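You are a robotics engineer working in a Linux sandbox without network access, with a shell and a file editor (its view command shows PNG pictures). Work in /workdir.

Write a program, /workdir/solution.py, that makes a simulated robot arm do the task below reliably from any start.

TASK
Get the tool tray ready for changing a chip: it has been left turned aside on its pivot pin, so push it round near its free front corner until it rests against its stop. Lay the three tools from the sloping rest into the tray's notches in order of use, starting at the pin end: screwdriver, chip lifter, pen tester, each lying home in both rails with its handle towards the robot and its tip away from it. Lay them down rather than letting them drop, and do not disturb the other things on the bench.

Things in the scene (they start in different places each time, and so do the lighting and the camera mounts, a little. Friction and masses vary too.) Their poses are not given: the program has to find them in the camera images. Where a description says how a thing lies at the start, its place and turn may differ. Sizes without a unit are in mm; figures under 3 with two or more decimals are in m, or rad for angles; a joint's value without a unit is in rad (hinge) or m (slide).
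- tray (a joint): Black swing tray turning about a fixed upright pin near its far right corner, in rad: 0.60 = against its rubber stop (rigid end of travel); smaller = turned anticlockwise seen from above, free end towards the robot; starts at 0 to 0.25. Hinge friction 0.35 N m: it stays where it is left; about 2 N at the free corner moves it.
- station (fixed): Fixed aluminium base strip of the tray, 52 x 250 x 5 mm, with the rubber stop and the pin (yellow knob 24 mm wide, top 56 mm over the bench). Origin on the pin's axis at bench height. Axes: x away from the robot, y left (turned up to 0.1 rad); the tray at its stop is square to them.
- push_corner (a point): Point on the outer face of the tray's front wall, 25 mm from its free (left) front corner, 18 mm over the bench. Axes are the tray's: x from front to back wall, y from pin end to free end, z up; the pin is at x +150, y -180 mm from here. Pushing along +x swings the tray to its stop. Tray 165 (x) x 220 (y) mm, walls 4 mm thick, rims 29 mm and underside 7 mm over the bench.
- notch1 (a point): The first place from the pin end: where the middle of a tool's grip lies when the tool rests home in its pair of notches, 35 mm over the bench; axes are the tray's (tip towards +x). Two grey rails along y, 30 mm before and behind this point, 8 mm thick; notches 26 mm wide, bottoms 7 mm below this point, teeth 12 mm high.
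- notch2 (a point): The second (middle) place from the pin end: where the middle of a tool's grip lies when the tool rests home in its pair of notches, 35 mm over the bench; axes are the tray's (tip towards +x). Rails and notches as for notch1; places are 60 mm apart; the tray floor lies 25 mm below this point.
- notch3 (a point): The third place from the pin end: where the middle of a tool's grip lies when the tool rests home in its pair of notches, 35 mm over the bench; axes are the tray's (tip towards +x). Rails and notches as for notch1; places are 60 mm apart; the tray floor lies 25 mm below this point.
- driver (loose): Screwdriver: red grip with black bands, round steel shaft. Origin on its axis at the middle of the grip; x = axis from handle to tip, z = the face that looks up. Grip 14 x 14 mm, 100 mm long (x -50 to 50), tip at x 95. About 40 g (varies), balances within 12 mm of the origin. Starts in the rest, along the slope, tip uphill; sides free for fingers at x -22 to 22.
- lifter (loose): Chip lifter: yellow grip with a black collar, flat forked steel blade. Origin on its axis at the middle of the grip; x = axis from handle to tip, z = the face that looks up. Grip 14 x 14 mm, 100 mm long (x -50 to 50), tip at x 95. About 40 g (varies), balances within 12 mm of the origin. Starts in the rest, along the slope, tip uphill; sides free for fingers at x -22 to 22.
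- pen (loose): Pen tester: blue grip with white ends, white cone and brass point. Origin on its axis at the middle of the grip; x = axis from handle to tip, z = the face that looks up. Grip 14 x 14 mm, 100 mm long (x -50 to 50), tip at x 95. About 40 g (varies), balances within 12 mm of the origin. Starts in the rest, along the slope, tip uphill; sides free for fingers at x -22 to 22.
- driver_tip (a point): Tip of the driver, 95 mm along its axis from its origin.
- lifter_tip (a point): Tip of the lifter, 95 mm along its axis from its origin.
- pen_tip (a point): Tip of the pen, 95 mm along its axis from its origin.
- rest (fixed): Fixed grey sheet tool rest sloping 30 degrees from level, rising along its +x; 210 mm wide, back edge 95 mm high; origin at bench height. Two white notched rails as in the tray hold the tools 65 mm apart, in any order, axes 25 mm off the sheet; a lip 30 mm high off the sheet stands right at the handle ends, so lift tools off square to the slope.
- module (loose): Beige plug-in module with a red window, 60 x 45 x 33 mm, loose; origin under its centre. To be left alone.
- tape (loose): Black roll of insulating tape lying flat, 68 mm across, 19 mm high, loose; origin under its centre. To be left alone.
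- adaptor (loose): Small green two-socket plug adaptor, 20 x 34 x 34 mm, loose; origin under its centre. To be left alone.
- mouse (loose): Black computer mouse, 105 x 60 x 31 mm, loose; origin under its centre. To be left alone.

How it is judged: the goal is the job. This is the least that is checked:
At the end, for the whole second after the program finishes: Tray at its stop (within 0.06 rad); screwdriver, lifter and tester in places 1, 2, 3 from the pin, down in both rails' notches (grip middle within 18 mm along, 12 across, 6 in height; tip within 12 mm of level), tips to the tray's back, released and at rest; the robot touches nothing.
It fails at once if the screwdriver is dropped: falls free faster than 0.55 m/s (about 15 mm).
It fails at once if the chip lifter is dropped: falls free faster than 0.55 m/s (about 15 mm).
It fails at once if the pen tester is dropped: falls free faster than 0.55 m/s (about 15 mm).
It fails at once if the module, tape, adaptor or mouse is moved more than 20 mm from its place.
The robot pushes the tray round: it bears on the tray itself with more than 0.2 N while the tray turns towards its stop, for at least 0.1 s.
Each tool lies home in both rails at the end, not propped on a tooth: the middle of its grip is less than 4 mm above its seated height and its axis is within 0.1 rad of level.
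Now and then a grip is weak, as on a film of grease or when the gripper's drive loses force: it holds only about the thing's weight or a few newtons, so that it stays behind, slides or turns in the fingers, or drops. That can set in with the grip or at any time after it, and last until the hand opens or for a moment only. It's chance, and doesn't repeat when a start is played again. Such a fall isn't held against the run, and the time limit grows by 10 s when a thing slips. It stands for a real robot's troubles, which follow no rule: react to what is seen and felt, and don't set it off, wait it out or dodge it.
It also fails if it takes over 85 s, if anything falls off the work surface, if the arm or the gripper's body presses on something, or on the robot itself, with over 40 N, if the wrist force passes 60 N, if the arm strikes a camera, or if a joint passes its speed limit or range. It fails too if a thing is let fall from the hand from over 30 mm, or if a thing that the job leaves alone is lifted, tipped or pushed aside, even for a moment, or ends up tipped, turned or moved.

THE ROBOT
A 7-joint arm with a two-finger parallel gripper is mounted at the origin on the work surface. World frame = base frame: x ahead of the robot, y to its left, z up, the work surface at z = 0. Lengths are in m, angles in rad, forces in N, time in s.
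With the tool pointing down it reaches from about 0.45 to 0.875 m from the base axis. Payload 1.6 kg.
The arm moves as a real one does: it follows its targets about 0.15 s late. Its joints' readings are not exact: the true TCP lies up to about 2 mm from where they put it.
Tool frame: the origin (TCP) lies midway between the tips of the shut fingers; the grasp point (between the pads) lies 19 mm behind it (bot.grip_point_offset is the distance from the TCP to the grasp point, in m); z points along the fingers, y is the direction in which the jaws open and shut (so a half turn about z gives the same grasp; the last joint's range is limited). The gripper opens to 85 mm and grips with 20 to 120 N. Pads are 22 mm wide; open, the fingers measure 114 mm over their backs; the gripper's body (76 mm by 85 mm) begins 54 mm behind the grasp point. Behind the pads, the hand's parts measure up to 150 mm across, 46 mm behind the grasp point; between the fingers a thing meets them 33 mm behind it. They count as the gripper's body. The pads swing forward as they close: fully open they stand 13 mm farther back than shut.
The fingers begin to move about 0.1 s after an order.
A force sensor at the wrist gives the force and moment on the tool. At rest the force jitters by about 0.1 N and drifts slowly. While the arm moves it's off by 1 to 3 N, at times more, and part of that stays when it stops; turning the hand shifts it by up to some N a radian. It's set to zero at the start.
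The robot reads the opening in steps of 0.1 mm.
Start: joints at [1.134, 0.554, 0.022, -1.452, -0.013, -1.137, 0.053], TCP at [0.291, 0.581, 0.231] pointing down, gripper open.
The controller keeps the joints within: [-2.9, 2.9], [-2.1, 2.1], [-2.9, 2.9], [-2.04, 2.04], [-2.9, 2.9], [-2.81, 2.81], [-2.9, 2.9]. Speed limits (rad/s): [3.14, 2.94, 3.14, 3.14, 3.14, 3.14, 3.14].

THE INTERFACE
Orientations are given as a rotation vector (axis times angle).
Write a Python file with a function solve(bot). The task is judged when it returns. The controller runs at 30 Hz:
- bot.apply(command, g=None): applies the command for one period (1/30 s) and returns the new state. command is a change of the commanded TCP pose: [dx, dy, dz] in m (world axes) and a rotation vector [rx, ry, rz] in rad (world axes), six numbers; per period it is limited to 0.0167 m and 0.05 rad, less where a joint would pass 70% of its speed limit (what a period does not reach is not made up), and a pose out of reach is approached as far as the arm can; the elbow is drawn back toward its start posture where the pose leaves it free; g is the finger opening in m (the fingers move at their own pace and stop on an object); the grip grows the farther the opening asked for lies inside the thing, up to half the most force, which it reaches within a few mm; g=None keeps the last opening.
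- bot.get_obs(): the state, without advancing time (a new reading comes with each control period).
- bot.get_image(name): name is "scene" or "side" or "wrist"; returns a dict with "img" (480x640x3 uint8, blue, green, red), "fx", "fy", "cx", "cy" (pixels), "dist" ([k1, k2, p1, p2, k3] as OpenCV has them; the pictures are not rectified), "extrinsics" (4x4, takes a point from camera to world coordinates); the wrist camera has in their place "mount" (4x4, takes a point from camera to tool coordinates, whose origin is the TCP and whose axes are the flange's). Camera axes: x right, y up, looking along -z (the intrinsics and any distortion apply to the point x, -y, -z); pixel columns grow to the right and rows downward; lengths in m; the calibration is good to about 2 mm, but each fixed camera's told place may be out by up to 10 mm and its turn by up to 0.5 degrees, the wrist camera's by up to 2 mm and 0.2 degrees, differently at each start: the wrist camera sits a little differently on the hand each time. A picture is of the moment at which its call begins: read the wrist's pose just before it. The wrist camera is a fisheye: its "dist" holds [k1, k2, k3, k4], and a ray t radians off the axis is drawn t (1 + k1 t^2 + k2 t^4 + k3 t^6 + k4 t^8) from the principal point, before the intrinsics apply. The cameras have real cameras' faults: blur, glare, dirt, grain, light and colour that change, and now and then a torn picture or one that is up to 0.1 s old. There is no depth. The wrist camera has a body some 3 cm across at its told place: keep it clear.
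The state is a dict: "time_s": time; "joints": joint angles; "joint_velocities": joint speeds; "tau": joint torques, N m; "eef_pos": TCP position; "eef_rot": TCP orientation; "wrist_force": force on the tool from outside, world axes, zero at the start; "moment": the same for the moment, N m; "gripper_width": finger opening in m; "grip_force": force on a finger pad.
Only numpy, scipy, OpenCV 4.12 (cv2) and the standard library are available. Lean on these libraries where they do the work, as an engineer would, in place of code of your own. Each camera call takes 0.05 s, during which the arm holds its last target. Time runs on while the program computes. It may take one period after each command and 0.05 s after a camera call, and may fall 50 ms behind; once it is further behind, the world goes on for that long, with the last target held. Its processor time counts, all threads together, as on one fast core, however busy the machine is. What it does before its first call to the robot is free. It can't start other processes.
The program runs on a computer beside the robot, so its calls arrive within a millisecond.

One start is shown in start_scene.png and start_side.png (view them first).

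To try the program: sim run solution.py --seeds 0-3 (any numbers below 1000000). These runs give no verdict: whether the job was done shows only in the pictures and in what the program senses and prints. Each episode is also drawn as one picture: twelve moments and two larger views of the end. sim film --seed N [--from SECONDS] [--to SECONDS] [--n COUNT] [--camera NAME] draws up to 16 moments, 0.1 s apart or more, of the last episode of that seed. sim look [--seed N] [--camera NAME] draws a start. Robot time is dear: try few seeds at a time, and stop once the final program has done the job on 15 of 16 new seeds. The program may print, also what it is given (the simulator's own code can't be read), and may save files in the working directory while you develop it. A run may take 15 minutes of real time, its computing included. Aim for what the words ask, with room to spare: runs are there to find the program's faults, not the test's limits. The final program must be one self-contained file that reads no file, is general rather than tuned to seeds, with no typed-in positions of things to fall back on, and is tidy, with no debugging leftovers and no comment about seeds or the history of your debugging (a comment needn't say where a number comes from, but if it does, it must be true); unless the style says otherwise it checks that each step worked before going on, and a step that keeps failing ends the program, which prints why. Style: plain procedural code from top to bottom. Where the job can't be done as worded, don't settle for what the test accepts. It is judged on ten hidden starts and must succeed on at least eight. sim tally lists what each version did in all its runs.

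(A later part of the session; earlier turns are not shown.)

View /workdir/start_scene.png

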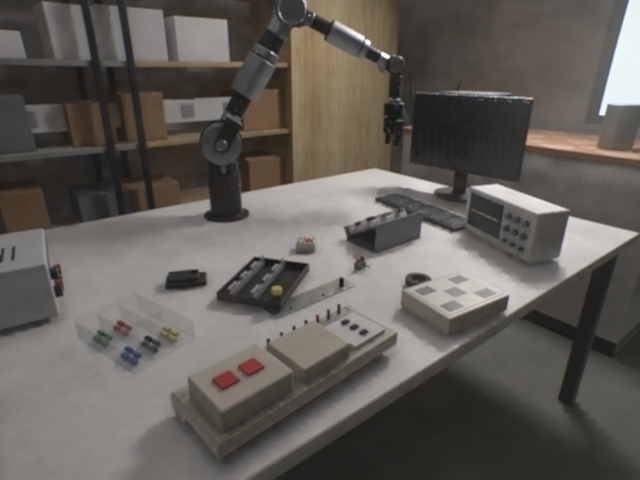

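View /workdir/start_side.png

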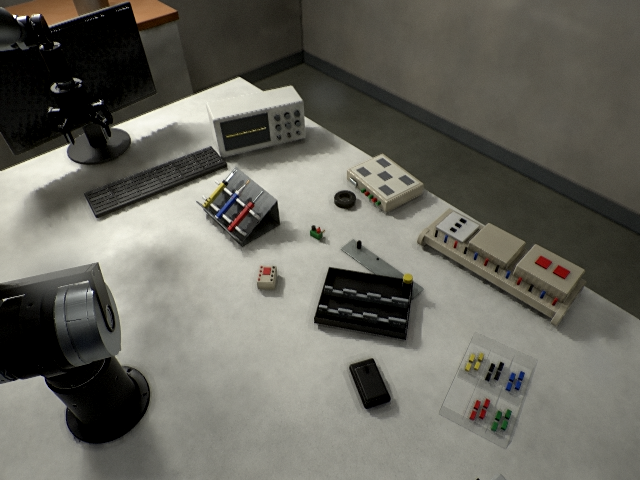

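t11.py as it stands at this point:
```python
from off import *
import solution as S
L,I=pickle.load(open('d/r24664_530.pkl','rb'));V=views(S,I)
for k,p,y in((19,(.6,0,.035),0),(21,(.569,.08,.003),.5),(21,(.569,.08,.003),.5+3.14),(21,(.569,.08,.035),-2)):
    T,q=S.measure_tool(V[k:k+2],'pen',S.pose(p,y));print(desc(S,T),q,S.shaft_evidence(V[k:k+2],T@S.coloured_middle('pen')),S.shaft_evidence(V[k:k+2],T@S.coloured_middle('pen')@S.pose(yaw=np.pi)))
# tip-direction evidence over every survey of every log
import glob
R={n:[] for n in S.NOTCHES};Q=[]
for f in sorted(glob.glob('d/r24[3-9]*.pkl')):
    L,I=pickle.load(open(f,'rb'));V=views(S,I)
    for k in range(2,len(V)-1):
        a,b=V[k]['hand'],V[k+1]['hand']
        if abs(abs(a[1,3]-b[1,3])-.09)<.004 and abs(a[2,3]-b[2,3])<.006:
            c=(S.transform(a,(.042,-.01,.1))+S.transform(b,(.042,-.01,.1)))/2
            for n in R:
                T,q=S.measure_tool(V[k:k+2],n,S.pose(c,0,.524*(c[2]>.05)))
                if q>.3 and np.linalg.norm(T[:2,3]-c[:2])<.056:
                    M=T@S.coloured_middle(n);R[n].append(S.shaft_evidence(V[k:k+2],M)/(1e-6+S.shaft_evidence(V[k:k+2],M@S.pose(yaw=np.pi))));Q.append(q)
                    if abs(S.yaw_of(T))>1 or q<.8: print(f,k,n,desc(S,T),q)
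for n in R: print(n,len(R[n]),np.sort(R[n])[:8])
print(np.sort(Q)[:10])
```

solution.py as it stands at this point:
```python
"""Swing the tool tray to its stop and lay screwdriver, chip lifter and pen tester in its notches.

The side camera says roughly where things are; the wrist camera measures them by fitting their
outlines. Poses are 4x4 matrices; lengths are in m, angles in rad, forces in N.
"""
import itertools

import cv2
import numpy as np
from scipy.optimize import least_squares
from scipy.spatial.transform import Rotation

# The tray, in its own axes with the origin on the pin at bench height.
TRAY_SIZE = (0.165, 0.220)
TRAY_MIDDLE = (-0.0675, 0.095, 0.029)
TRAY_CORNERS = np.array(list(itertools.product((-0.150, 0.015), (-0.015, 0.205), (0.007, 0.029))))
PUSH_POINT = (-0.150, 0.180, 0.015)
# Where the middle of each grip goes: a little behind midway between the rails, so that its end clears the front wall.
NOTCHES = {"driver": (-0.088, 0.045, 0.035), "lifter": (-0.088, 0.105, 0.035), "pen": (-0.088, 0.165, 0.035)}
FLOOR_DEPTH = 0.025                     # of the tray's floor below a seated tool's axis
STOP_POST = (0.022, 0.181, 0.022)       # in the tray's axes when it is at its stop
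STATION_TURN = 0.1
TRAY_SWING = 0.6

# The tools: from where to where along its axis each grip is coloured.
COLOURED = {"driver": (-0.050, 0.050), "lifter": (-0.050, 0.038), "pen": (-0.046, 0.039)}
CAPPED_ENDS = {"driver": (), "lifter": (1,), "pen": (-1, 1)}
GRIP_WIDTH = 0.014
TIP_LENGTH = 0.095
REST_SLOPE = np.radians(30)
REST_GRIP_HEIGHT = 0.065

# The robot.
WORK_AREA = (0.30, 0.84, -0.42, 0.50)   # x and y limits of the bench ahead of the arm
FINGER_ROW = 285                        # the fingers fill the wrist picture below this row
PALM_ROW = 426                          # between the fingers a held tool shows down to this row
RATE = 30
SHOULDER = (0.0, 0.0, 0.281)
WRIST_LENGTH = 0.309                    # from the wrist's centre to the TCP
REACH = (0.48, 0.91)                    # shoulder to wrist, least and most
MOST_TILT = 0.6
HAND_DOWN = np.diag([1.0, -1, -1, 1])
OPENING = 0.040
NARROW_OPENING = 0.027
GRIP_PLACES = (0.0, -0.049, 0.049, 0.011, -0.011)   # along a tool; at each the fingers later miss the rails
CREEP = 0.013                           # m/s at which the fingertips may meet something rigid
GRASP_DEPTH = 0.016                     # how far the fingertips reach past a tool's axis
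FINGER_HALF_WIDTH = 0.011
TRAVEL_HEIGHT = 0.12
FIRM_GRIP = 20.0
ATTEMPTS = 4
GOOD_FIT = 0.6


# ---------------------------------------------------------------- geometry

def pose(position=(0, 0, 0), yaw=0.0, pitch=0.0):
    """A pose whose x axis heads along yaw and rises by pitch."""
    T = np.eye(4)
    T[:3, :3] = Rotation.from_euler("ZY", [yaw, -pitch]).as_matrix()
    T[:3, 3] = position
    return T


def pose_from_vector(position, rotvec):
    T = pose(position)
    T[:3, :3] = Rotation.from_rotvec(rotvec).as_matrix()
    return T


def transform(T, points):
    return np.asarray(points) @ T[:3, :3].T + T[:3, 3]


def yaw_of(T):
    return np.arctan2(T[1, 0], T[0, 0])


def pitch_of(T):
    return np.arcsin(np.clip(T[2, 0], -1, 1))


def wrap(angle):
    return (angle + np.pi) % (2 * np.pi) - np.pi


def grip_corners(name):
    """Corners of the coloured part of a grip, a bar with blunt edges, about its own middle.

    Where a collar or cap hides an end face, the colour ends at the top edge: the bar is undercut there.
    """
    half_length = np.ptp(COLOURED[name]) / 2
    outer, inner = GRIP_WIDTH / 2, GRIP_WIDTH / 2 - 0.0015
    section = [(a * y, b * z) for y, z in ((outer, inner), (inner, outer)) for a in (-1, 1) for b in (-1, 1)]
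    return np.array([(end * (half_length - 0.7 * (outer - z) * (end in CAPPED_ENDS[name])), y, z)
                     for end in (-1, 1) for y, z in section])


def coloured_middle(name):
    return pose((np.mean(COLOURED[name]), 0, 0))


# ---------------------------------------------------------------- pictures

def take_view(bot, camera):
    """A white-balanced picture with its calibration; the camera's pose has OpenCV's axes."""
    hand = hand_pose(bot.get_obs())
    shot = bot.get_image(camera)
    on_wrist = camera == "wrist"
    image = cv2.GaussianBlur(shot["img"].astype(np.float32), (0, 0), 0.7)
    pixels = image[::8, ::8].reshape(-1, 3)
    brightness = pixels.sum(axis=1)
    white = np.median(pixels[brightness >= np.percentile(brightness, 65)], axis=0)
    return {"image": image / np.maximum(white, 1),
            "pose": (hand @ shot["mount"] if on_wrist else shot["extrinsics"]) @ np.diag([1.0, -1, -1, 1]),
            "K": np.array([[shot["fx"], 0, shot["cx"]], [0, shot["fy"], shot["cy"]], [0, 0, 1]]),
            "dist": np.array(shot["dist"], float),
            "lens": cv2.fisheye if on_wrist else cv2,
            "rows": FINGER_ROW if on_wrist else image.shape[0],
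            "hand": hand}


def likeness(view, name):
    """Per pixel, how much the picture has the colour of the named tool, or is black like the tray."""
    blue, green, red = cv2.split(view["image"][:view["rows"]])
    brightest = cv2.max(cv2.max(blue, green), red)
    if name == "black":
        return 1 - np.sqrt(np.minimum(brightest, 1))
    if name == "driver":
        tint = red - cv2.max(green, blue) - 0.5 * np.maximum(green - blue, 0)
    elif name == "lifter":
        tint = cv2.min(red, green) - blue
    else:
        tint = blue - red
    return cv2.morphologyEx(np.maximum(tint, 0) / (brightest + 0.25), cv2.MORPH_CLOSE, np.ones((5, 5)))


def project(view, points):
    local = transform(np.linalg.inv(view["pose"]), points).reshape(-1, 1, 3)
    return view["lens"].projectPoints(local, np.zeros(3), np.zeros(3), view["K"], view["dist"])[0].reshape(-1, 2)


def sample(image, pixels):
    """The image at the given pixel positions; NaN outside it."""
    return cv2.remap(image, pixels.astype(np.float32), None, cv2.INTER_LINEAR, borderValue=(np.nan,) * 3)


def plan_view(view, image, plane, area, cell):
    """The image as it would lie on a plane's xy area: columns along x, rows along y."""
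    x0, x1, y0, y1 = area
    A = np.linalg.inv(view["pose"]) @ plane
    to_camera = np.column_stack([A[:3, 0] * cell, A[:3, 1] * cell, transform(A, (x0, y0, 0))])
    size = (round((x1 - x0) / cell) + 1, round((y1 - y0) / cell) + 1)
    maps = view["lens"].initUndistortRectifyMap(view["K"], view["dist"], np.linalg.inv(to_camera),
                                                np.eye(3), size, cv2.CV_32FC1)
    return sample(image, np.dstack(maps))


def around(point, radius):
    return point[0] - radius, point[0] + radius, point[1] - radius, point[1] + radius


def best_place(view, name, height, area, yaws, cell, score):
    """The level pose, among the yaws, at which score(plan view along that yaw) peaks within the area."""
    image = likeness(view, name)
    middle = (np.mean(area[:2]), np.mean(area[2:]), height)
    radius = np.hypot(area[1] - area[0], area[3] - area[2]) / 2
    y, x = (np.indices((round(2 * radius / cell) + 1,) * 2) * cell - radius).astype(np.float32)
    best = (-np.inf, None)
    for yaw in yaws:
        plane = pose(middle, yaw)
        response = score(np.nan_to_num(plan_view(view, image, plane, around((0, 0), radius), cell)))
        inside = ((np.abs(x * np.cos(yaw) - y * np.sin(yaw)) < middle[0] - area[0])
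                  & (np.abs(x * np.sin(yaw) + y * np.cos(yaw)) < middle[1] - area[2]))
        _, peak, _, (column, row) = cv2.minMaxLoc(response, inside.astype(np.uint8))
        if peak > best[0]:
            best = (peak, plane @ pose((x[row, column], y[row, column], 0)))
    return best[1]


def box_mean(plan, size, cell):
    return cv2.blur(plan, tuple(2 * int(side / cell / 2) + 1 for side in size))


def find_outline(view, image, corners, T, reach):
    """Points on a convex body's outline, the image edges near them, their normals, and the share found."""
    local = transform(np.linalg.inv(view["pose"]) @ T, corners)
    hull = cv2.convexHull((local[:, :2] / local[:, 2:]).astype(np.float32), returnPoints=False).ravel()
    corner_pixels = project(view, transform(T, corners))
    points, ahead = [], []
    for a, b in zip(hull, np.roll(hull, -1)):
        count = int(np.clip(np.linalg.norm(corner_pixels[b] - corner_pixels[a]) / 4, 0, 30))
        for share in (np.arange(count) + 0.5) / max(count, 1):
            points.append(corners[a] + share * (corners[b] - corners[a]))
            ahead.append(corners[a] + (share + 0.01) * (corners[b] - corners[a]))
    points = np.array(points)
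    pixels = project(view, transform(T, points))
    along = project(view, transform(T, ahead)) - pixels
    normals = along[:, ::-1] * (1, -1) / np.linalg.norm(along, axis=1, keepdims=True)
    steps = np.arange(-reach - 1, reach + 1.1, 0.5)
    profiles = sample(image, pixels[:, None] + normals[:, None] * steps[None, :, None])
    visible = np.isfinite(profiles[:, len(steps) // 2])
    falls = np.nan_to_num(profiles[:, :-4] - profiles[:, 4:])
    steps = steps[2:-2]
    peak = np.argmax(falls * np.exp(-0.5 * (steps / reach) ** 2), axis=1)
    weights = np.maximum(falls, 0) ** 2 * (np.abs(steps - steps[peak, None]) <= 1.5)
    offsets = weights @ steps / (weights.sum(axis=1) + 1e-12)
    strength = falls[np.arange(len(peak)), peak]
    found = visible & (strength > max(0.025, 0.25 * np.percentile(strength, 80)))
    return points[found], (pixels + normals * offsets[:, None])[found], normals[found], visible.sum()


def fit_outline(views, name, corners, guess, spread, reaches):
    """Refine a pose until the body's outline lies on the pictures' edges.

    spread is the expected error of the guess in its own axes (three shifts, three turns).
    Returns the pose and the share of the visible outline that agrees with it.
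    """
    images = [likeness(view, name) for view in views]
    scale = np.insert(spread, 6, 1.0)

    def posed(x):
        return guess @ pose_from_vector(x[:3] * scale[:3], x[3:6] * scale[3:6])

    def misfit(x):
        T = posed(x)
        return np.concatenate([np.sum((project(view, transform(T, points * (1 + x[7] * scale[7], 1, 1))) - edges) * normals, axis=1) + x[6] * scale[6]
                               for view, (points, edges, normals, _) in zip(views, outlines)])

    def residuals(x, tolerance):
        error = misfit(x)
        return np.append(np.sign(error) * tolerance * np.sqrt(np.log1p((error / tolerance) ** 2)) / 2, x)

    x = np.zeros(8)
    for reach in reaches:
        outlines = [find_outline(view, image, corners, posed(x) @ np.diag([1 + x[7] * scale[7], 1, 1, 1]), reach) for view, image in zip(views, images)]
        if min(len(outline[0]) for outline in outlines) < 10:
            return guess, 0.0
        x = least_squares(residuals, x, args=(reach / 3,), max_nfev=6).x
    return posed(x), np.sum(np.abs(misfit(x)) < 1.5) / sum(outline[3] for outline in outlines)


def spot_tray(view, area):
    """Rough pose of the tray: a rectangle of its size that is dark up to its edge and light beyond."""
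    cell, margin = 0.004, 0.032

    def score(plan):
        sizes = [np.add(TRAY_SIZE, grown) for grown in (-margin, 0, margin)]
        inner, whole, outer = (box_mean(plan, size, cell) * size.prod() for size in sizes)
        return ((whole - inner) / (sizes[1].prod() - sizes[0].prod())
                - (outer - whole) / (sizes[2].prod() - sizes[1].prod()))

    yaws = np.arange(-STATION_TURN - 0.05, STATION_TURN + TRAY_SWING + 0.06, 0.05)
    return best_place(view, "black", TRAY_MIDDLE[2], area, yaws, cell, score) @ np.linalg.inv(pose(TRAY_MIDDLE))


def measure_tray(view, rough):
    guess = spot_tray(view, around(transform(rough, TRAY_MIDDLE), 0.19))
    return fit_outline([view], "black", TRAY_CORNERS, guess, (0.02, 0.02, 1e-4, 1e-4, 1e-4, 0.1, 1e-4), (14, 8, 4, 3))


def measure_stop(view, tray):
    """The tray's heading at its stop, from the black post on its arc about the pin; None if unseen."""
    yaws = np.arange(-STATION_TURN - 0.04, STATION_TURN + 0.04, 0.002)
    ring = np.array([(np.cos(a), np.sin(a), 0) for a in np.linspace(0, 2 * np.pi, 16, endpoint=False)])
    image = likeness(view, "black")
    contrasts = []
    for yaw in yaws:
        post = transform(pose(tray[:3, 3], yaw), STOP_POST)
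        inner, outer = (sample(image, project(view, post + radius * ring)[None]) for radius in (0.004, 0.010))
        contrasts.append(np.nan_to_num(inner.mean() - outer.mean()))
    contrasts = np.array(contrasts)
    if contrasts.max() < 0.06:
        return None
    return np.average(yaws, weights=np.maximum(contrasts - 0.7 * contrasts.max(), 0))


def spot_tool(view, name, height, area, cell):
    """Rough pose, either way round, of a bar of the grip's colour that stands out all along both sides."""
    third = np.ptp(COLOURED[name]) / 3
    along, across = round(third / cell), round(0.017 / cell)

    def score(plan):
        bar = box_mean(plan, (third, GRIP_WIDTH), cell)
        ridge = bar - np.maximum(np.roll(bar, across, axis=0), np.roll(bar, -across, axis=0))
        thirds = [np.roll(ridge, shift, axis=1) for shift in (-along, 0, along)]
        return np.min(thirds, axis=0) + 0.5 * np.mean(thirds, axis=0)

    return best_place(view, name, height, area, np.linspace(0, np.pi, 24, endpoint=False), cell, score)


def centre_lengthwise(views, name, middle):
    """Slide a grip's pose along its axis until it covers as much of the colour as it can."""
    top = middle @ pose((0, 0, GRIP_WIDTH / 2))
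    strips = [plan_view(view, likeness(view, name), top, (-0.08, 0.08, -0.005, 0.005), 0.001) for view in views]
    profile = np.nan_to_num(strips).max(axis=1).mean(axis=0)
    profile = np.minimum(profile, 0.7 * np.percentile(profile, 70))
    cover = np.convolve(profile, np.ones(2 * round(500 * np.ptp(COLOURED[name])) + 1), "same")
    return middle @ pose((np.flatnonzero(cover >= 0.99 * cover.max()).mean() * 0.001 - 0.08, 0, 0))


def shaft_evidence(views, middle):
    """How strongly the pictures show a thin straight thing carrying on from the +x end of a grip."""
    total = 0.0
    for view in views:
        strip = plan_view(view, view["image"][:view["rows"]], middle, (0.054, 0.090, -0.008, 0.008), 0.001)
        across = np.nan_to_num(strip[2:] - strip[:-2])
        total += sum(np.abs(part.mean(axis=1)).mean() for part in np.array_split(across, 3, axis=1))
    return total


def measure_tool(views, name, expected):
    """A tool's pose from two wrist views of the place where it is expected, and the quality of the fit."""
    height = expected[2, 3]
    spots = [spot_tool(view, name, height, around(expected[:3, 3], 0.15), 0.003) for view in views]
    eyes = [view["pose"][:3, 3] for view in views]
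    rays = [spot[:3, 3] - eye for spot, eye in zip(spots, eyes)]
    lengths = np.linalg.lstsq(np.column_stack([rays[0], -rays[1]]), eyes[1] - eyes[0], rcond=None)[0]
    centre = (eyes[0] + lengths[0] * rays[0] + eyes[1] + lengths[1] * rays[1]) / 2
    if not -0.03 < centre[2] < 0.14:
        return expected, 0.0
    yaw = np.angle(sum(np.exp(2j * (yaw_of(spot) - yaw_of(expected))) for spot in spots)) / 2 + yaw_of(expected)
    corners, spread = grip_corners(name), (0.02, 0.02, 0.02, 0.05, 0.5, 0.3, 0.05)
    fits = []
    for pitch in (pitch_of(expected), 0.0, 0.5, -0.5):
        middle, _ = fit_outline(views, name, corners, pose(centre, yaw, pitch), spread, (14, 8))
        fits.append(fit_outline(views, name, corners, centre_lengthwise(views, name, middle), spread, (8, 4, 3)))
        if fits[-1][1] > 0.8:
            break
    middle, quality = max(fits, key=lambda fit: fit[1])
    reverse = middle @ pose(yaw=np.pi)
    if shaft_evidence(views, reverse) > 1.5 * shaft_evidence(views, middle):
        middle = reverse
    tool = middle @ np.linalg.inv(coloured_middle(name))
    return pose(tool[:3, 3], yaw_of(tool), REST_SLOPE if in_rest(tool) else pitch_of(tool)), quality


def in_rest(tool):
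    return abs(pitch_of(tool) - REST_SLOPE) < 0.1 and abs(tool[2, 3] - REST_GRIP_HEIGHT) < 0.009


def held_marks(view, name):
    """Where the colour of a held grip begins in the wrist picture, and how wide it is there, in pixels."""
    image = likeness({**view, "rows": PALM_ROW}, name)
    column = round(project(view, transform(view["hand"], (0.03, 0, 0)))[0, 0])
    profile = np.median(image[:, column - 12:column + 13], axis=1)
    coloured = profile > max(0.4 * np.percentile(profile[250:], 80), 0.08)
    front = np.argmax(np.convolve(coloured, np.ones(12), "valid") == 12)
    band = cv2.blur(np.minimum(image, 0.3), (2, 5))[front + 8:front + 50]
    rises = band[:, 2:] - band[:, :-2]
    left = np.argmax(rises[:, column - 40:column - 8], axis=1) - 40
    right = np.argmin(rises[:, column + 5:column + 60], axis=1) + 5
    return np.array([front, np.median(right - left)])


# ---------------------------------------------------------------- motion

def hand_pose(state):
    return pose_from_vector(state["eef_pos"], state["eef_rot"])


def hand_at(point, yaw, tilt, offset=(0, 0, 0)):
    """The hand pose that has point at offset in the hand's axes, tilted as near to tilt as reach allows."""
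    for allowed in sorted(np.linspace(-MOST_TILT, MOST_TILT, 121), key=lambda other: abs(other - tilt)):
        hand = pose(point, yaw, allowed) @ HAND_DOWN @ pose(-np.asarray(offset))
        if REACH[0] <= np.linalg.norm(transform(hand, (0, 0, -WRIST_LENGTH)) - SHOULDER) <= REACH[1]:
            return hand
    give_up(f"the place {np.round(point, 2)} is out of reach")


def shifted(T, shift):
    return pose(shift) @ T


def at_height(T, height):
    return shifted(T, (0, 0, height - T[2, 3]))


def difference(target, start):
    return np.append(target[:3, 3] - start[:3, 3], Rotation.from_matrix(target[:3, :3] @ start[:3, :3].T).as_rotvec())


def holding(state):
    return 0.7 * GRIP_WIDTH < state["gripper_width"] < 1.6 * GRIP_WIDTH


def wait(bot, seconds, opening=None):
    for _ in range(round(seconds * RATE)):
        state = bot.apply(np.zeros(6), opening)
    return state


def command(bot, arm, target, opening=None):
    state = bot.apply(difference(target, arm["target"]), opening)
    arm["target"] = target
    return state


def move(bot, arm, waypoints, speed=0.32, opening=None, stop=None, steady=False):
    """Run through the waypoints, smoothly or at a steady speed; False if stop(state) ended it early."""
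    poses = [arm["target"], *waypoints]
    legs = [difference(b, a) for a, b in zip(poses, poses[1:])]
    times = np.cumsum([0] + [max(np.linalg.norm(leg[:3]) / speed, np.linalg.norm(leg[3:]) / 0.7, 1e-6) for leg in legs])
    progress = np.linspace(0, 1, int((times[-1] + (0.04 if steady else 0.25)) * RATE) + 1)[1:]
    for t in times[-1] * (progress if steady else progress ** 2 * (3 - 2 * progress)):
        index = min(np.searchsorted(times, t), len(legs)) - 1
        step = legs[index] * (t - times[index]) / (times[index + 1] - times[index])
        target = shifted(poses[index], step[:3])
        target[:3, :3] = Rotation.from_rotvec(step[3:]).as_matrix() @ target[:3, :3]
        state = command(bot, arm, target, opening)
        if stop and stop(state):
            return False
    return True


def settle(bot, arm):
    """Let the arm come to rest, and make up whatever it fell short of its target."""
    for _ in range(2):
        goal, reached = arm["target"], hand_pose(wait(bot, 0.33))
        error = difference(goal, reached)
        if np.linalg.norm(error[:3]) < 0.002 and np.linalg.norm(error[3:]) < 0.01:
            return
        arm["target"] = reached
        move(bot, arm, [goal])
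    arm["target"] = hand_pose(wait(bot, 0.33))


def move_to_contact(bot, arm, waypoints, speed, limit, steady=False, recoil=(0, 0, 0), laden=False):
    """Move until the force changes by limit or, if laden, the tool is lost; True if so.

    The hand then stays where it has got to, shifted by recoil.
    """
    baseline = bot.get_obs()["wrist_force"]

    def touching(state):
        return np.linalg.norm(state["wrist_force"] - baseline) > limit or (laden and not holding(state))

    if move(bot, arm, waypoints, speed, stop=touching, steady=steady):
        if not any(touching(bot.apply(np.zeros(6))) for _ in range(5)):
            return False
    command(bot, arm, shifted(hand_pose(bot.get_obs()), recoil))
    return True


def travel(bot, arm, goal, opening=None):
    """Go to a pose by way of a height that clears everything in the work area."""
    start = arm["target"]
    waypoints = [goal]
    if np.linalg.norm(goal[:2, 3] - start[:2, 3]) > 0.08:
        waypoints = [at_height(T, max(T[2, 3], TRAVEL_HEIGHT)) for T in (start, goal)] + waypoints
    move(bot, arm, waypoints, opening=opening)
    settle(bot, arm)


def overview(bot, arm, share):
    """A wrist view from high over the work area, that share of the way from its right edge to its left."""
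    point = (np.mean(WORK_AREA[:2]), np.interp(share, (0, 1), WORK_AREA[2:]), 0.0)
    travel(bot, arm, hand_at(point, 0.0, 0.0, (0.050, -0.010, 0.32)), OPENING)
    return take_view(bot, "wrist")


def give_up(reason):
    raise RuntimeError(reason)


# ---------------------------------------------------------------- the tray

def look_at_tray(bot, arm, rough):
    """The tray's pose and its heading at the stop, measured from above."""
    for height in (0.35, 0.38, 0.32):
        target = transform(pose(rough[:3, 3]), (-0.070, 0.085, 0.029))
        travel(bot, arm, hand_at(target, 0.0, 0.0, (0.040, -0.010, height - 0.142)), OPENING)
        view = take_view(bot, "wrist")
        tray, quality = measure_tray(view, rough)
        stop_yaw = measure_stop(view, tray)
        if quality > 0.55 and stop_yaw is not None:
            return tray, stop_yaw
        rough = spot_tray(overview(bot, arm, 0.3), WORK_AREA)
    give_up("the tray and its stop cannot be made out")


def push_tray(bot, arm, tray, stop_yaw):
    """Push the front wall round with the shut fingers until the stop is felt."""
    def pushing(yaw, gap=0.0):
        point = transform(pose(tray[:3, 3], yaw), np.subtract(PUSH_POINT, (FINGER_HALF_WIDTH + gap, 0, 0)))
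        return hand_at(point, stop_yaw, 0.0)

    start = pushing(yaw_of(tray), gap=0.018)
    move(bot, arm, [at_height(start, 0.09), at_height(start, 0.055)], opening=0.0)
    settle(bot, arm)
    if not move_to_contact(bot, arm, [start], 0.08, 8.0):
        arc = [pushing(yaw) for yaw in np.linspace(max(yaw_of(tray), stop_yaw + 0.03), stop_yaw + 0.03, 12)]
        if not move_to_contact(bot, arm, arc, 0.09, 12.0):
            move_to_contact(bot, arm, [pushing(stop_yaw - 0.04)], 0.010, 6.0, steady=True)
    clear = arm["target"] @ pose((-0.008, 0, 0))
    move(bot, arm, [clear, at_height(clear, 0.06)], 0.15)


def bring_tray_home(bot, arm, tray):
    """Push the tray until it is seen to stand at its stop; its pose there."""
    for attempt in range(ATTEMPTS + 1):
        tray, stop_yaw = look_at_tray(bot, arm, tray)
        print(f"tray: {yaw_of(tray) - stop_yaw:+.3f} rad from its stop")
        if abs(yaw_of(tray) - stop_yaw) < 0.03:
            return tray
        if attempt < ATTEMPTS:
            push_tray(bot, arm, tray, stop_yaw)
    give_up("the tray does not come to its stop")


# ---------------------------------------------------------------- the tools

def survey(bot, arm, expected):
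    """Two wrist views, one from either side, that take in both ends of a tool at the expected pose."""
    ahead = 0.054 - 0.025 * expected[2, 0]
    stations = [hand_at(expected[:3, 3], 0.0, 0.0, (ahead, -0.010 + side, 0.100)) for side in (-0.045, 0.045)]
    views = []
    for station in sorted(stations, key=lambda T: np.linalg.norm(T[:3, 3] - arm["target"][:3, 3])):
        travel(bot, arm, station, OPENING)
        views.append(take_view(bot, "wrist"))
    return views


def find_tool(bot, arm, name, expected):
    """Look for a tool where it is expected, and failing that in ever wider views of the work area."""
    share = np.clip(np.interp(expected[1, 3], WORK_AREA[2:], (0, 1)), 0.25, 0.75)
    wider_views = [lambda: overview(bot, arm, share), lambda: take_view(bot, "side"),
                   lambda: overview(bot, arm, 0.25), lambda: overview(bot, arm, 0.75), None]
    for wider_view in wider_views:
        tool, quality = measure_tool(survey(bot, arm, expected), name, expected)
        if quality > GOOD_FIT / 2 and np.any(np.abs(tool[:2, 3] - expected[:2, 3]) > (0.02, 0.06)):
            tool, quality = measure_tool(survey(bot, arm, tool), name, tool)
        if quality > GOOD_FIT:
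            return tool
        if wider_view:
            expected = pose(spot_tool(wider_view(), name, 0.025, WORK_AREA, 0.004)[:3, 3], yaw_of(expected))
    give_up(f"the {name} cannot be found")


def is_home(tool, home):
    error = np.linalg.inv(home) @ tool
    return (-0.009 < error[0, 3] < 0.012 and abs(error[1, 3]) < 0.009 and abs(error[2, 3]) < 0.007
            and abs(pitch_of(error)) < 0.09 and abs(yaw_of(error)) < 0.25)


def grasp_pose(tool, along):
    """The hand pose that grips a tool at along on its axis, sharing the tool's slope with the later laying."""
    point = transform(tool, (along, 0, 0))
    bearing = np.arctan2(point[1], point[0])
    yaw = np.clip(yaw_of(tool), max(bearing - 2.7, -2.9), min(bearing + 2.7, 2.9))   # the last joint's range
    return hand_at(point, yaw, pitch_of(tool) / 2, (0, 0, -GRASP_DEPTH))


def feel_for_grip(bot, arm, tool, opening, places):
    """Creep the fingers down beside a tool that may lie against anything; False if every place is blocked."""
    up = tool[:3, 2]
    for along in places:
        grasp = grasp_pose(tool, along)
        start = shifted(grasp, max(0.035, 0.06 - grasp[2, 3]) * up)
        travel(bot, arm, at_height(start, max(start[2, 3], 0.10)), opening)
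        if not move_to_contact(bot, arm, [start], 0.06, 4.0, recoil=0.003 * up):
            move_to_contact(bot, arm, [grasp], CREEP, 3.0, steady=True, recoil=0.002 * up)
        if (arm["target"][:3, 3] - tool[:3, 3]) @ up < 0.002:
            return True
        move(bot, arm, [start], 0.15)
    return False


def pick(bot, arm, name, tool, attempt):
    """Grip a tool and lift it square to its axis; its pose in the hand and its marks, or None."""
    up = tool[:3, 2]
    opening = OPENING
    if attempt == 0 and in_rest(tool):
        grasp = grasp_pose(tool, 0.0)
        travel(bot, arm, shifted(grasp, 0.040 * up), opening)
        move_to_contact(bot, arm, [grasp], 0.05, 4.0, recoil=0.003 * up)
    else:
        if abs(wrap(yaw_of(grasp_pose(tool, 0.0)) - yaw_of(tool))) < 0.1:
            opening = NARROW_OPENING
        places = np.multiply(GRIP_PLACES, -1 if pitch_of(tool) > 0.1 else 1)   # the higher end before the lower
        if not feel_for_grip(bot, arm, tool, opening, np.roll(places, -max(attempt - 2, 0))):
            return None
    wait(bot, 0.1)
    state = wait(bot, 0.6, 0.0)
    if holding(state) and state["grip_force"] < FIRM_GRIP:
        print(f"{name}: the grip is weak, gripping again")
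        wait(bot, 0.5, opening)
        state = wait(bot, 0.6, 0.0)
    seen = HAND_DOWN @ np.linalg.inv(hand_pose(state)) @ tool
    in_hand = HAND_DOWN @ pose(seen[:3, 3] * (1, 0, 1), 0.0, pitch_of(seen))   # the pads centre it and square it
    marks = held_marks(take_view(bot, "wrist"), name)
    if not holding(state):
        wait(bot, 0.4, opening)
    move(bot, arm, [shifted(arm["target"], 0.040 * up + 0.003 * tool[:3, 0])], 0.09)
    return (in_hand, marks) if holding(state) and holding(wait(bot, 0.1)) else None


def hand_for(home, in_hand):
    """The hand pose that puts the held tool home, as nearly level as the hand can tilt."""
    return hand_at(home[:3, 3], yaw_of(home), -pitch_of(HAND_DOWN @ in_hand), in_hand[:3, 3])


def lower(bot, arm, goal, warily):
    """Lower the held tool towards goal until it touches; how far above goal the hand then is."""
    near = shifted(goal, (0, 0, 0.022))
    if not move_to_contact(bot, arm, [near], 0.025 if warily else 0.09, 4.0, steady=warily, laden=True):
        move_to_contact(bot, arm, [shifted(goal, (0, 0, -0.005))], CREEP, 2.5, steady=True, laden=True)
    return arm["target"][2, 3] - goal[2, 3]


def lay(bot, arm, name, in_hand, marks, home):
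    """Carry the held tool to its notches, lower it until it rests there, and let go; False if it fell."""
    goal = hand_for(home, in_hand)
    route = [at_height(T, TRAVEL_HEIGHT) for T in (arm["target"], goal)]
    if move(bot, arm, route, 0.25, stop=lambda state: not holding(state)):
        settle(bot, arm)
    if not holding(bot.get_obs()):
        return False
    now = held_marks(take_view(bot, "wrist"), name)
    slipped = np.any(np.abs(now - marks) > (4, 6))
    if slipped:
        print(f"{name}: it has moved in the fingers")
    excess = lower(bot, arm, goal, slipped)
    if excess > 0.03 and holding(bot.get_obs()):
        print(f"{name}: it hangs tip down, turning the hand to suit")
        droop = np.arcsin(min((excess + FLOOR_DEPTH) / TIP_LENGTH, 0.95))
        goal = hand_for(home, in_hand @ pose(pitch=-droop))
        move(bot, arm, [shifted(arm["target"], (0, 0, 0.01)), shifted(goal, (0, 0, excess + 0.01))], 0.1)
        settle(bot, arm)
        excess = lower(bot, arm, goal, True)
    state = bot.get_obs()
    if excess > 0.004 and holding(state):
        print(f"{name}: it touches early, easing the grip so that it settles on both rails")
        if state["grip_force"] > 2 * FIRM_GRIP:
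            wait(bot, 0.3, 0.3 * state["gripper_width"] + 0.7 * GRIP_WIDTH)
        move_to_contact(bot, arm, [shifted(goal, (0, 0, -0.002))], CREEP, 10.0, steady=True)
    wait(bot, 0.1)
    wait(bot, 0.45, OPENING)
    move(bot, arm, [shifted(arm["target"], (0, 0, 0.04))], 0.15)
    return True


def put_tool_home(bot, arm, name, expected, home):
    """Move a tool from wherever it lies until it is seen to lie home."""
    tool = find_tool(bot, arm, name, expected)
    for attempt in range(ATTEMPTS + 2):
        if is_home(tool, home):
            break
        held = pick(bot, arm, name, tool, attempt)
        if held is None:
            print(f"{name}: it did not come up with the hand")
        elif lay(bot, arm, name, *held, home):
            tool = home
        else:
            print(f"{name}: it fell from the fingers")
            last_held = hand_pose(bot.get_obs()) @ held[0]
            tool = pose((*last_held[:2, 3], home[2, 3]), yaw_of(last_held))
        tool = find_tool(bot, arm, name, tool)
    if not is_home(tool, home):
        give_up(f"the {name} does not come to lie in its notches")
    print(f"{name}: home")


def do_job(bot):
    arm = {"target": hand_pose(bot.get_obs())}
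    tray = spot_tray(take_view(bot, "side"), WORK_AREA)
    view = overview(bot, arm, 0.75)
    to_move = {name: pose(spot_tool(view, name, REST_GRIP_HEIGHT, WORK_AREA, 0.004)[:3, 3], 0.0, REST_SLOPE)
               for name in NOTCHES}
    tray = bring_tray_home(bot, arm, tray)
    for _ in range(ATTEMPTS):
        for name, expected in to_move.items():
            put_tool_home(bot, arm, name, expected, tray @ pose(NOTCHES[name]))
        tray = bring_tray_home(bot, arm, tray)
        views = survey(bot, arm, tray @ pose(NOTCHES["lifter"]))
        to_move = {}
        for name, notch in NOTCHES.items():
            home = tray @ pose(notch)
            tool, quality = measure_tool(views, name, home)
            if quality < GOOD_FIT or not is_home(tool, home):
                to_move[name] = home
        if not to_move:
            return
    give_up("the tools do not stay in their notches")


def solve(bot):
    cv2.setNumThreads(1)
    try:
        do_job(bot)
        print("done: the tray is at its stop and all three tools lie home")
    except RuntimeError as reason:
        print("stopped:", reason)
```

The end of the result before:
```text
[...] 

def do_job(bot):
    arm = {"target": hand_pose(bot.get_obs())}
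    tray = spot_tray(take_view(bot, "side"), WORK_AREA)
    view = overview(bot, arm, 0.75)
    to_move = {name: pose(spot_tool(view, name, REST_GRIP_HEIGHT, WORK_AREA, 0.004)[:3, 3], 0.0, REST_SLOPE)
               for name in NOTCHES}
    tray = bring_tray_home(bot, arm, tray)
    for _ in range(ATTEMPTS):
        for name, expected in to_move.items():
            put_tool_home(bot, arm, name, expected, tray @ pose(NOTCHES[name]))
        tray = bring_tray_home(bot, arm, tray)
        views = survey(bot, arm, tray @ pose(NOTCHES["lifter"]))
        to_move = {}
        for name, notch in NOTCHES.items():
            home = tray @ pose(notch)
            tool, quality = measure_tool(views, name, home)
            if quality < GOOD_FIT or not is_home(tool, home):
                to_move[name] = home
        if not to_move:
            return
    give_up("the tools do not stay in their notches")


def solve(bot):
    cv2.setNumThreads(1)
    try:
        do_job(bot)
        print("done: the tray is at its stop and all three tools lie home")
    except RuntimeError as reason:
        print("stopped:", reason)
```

```bash
cd /workdir; python3 - <<'E'
s=open('solution.py').read()
def cut(a,b,new):
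    global s
    i=s.index(a);j=s.index(b,i);s=s[:i]+new+s[j:]
def rep(a,b):
    global s
    assert a in s,a
    s=s.replace(a,b)
rep('''The side camera says roughly where things are; the wrist camera measures them by fitting their
outlines. Poses are''','''Things are first spotted roughly in a wide view, then measured by fitting their outlines in close wrist
views. The tray's stop and the notches' bottoms are found by touch. Every step is checked by eye, and a
tool that slips or falls is found and picked up again.

Poses are''')
rep("# Where the middle of each grip goes: a little behind midway between the rails, so that its end clears the front wall.","# Where each grip's middle goes: 2 mm behind midway between the rails, for more room at the front wall.")
rep("# The tools: from where to where along its axis each grip is coloured.","# The tools: from where to where along its axis each grip is coloured, and which ends (-1 handle, 1 tip) are capped.")
rep("ATTEMPTS = 4\nGOOD_FIT = 0.6\n","\nATTEMPTS = 4\nGOOD_FIT = 0.6                          # share of an outline that must lie on edges in the picture\n")
rep("and the share found.","and how many are in view.")
cut("    spread is the expected","def spot_tray",'''    spread is the expected error of the guess in its own axes: three shifts, three turns and a stretch along x.
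    Blur swells or shrinks the whole outline by a pixel or so; that is fitted as the last unknown.
    Each round looks for edges within the next of the reaches, in pixels.
    Returns the pose and the share of the visible outline that agrees with it.
    """
    images = [likeness(view, name) for view in views]

    def posed(x):
        change = x[:7] * spread
        return guess @ pose_from_vector(change[:3], change[3:6])

    def stretched(x):
        return posed(x) @ np.diag([1 + x[6] * spread[6], 1, 1, 1])

    def misfit(x):
        T = stretched(x)
        return x[7] + np.concatenate([np.sum((project(view, transform(T, points)) - edges) * normals, axis=1)
                                      for view, (points, edges, normals, _) in zip(views, outlines)])

    def residuals(x, tolerance):
        error = misfit(x)   # the Cauchy loss is for the edges only, not for the pull back to the guess
        return np.append(np.sign(error) * tolerance * np.sqrt(np.log1p((error / tolerance) ** 2)) / 2, x)

    x = np.zeros(8)
    for reach in reaches:
        outlines = [find_outline(view, image, corners, stretched(x), reach) for view, image in zip(views, images)]
        if min(len(outline[0]) for outline in outlines) < 10:
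            return guess, 0.0
        x = least_squares(residuals, x, args=(reach / 3,), max_nfev=6).x
    return posed(x), np.sum(np.abs(misfit(x)) < 1.5) / sum(outline[3] for outline in outlines)


''')
rep("stop=None, steady","until=None, steady");rep("if stop(state) ended","if until(state) ended");rep("if stop and stop(state)","if until and until(state)");rep("stop=touching","until=touching");rep("stop=lambda","until=lambda")
rep("    command(bot, arm, shifted(hand_pose(bot.get_obs()), recoil))","    move(bot, arm, [shifted(hand_pose(bot.get_obs()), recoil)], steady=True)")
cut("def command(","def move(","")
rep('''        state = command(bot, arm, target, opening)
''','''        state = bot.apply(difference(target, arm["target"]), opening)
        arm["target"] = target
''')
rep('''    times = np.cumsum([0] + [max(np.linalg.norm(leg[:3]) / speed, np.linalg.norm(leg[3:]) / 0.7, 1e-6) for leg in legs])
''','''    durations = [max(np.linalg.norm(leg[:3]) / speed, np.linalg.norm(leg[3:]) / TURN_SPEED, 1e-6) for leg in legs]
    times = np.cumsum([0] + durations)
''')
rep("/ (times[index + 1] - times[index])","/ durations[index]")
rep("MOST_TILT = 0.6\n","MOST_TILT = 0.6\nTURN_SPEED = 0.7\n")
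rep("(0.35, 0.38, 0.32)","(0.208, 0.238, 0.178)");rep("height - 0.142","height");rep("quality > 0.55","quality > GOOD_FIT")
cut("    share = np.clip(np.interp(expected","def is_home",'''    nearest = np.clip(np.interp(expected[1, 3], WORK_AREA[2:], (0, 1)), 0.25, 0.75)
    for search in (None, nearest, "side", 0.25, 0.75):
        if search is not None:
            view = take_view(bot, "side") if search == "side" else overview(bot, arm, search)
            expected = pose(spot_tool(view, name, 0.025, WORK_AREA, 0.004)[:3, 3], yaw_of(expected))
        tool, quality = measure_tool(survey(bot, arm, expected), name, expected)
        off_centre = np.any(np.abs(tool[:2, 3] - expected[:2, 3]) > (0.02, 0.06))
        if off_centre and quality > GOOD_FIT / 2:
            tool, quality = measure_tool(survey(bot, arm, tool), name, tool)
        if quality > GOOD_FIT:
            return tool
        print(f"{name}: not seen where expected")
    give_up(f"the {name} cannot be found")


''')
cut("    opening = OPENING\n    if attempt == 0","        if abs(wrap(",'''    grasp = grasp_pose(tool, 0.0)
    opening = OPENING
    in_place = False
    if attempt == 0 and in_rest(tool):
        travel(bot, arm, shifted(grasp, 0.040 * up), opening)
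        in_place = not move_to_contact(bot, arm, [grasp], 0.05, 4.0, recoil=0.003 * up)
    if not in_place:
''')
rep("yaw_of(grasp_pose(tool, 0.0))","yaw_of(grasp)")
cut("    if not move_to_contact(bot, arm, [near]","    return arm[\"target\"][2, 3] - goal",'''    speed = 0.025 if warily else 0.09
    if move_to_contact(bot, arm, [near], speed, 4.0, steady=warily, recoil=(0, 0, 0.003), laden=True):
        wait(bot, 0.3)
    move_to_contact(bot, arm, [shifted(goal, (0, 0, -0.005))], CREEP, 2.5, steady=True, laden=True)
''')
rep('''    wait(bot, 0.1)
    wait(bot, 0.45, OPENING)
    move(bot, arm, [shifted(arm["target"], (0, 0, 0.04))], 0.15)
    return True''','''    wait(bot, 0.1)
    wait(bot, 0.45, OPENING)
    move(bot, arm, [shifted(arm["target"], (0, 0, 0.04))], 0.15)
    return holding(state)''')
rep('''    print(f"{name}: home")''','''    offset = np.round(1000 * (np.linalg.inv(home) @ tool)[:3, 3], 1)
    print(f"{name}: home, off by {offset} mm (along, across, up) and {pitch_of(tool):+.3f} rad from level")''')
open('solution.py','w').write(s)
E
awk 'length>120' solution.py; python3 t11.py | head -4; sim run solution.py --seeds 100-103
```

```text
[0.5691 0.0798 0.0032 0.5381 0.0146] 0.9823008849557522 0.3707438 0.0
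[0.5697 0.0793 0.0068 0.5397 0.0208] 0.9931506849315068 0.48911732 0.02167108
[0.5697 0.0793 0.0068 0.5397 0.0208] 0.9931506849315068 0.48911732 0.02167108
[0.5697 0.0793 0.0068 0.5397 0.0212] 1.0 0.4892833 0.021699984
seed 100: ran (59.83 s, 0.38 s of it while the program computed)
  peaks (forces smoothed over 0.04 s; joint_speed as a share of its limit): {'wrist_N': 16.52, 'joint_speed': 0.35}
  printed:
    tray: +0.342 rad from its stop
    tray: -0.007 rad from its stop
    driver: home, off by [ 1.1  0.1 -0. ] mm (along, across, up) and +0.007 rad from level
    lifter: home, off by [-0.9  0.1  0.8] mm (along, across, up) and -0.002 rad from level
    pen: home, off by [-0.8  0.4  0.3] mm (along, across, up) and +0.035 rad from level
    tray: -0.006 rad from its stop
    done: the tray is at its stop and all three tools lie home
seed 101: ran (62.68 s, 0.33 s of it while the program computed)
  peaks (forces smoothed over 0.04 s; joint_speed as a share of its limit): {'wrist_N': 16.71, 'joint_speed': 0.48}
  printed:
    tray: +0.514 rad from its stop
    tray: -0.007 rad from its stop
    driver: home, off by [0.5 0.4 0.1] mm (along, across, up) and -0.007 rad from level
    lifter: the grip is weak, gripping again
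    lifter: home, off by [-1.4  0.2  0.3] mm (along, across, up) and +0.002 rad from level
    pen: home, off by [-1.1  0.4  0.1] mm (along, across, up) and +0.002 rad from level
    tray: -0.006 rad from its stop
    done: the tray is at its stop and all three tools lie home
seed 102: ran (63.8 s, 0.38 s of it while the program computed)
  peaks (forces smoothed over 0.04 s; joint_speed as a share of its limit): {'wrist_N': 14.66, 'joint_speed': 0.32}
  printed:
    tray: +0.414 rad from its stop
    tray: -0.004 rad from its stop
    driver: it has moved in the fingers
    driver: home, off by [-0.6  0.6 -2. ] mm (along, across, up) and +0.002 rad from level
    lifter: the grip is weak, gripping again
    lifter: home, off by [ 0.1  0.5 -1.5] mm (along, across, up) and +0.004 rad from level
    pen: home, off by [ 0.6  0.6 -2. ] mm (along, across, up) and +0.006 rad from level
    tray: -0.004 rad from its stop
    done: the tray is at its stop and all three tools lie home
seed 103: ran (61.03 s, 0.42 s of it while the program computed)
  peaks (forces smoothed over 0.04 s; joint_speed as a share of its limit): {'wrist_N': 16.34, 'joint_speed': 0.42}
  printed:
    tray: +0.372 rad from its stop
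    tray: -0.005 rad from its stop
    driver: home, off by [ 1.  -0.6 -1.1] mm (along, across, up) and -0.007 rad from level
    lifter: home, off by [-0.8 -0.7 -0.7] mm (along, across, up) and -0.003 rad from level
    pen: home, off by [ 0.3 -0.3 -0.7] mm (along, across, up) and -0.001 rad from level
    tray: -0.005 rad from its stop
    done: the tray is at its stop and all three tools lie home
seed 100 drawn, picture: /workdir/pics/film_23_100.png
seed 101 drawn, picture: /workdir/pics/film_23_101.png
seed 102 drawn, picture: /workdir/pics/film_23_102.png
seed 103 drawn, picture: /workdir/pics/film_23_103.png
4 run
```

View /workdir/pics/film_23_101.png

```bash
cd /workdir; sim run solution.py --seeds 104-107 | grep -v drawn
```

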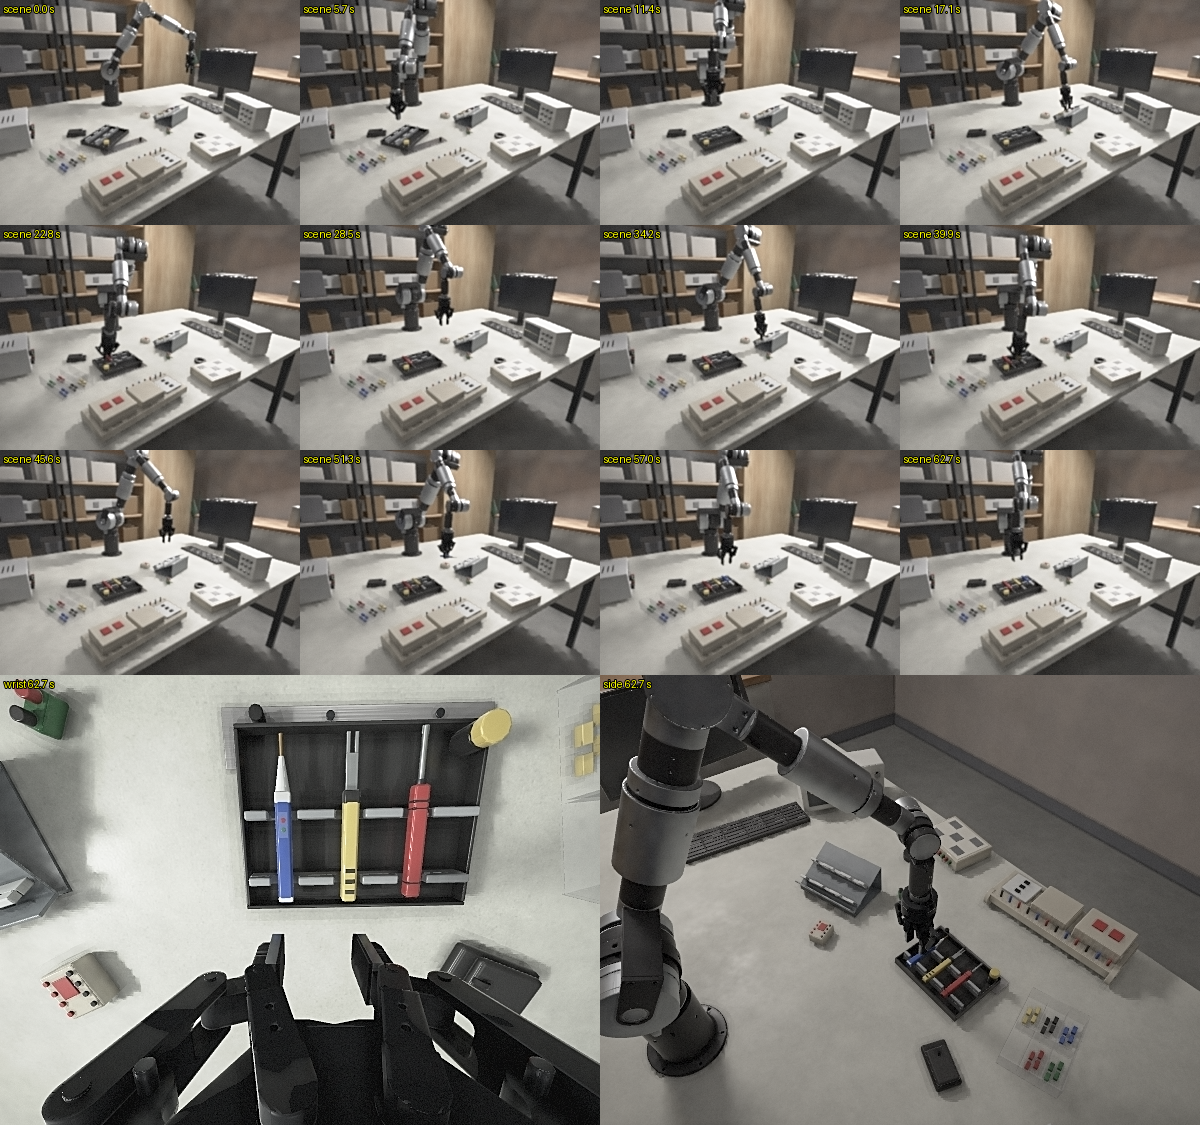

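```text
seed 104: ran (62.42 s, 0.33 s of it while the program computed)
  peaks (forces smoothed over 0.04 s; joint_speed as a share of its limit): {'wrist_N': 21.19, 'joint_speed': 0.36}
  printed:
    tray: +0.491 rad from its stop
    tray: -0.006 rad from its stop
    driver: it has moved in the fingers
    driver: it touches early, easing the grip so that it settles on both rails
    driver: home, off by [-0.8  0.6  0.9] mm (along, across, up) and -0.009 rad from level
    lifter: home, off by [-1.9  0.6  1.2] mm (along, across, up) and -0.010 rad from level
    pen: home, off by [-0.5  0.5  0. ] mm (along, across, up) and -0.001 rad from level
    tray: -0.006 rad from its stop
    done: the tray is at its stop and all three tools lie home
seed 105: ran (60.18 s, 0.4 s of it while the program computed)
  peaks (forces smoothed over 0.04 s; joint_speed as a share of its limit): {'wrist_N': 16.04, 'joint_speed': 0.39}
  printed:
    tray: +0.488 rad from its stop
    tray: -0.005 rad from its stop
    driver: home, off by [ 1.3 -1.3 -0.4] mm (along, across, up) and -0.000 rad from level
    lifter: home, off by [-1.1 -1.2  0.6] mm (along, across, up) and +0.001 rad from level
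    pen: home, off by [-0.  -1.3 -0.7] mm (along, across, up) and +0.016 rad from level
    tray: -0.005 rad from its stop
    done: the tray is at its stop and all three tools lie home
seed 106: ran (60.58 s, 0.47 s of it while the program computed)
  peaks (forces smoothed over 0.04 s; joint_speed as a share of its limit): {'wrist_N': 13.43, 'joint_speed': 0.39}
  printed:
    tray: +0.348 rad from its stop
    tray: -0.005 rad from its stop
    driver: home, off by [0.8 0.1 0.3] mm (along, across, up) and -0.006 rad from level
    lifter: home, off by [-1.9  0.   0.8] mm (along, across, up) and -0.002 rad from level
    pen: home, off by [-0.8  0.1  0.1] mm (along, across, up) and +0.002 rad from level
    tray: -0.005 rad from its stop
    done: the tray is at its stop and all three tools lie home
seed 107: ran (60.58 s, 0.47 s of it while the program computed)
  peaks (forces smoothed over 0.04 s; joint_speed as a share of its limit): {'wrist_N': 16.24, 'joint_speed': 0.39}
  printed:
    tray: +0.459 rad from its stop
    tray: -0.009 rad from its stop
    driver: home, off by [ 1.1 -0.1 -1.7] mm (along, across, up) and -0.008 rad from level
    lifter: home, off by [-1.1 -0.2 -1.6] mm (along, across, up) and -0.002 rad from level
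    pen: home, off by [-1.   0.5 -1. ] mm (along, across, up) and +0.011 rad from level
    tray: -0.009 rad from its stop
    done: the tray is at its stop and all three tools lie home
4 run
```

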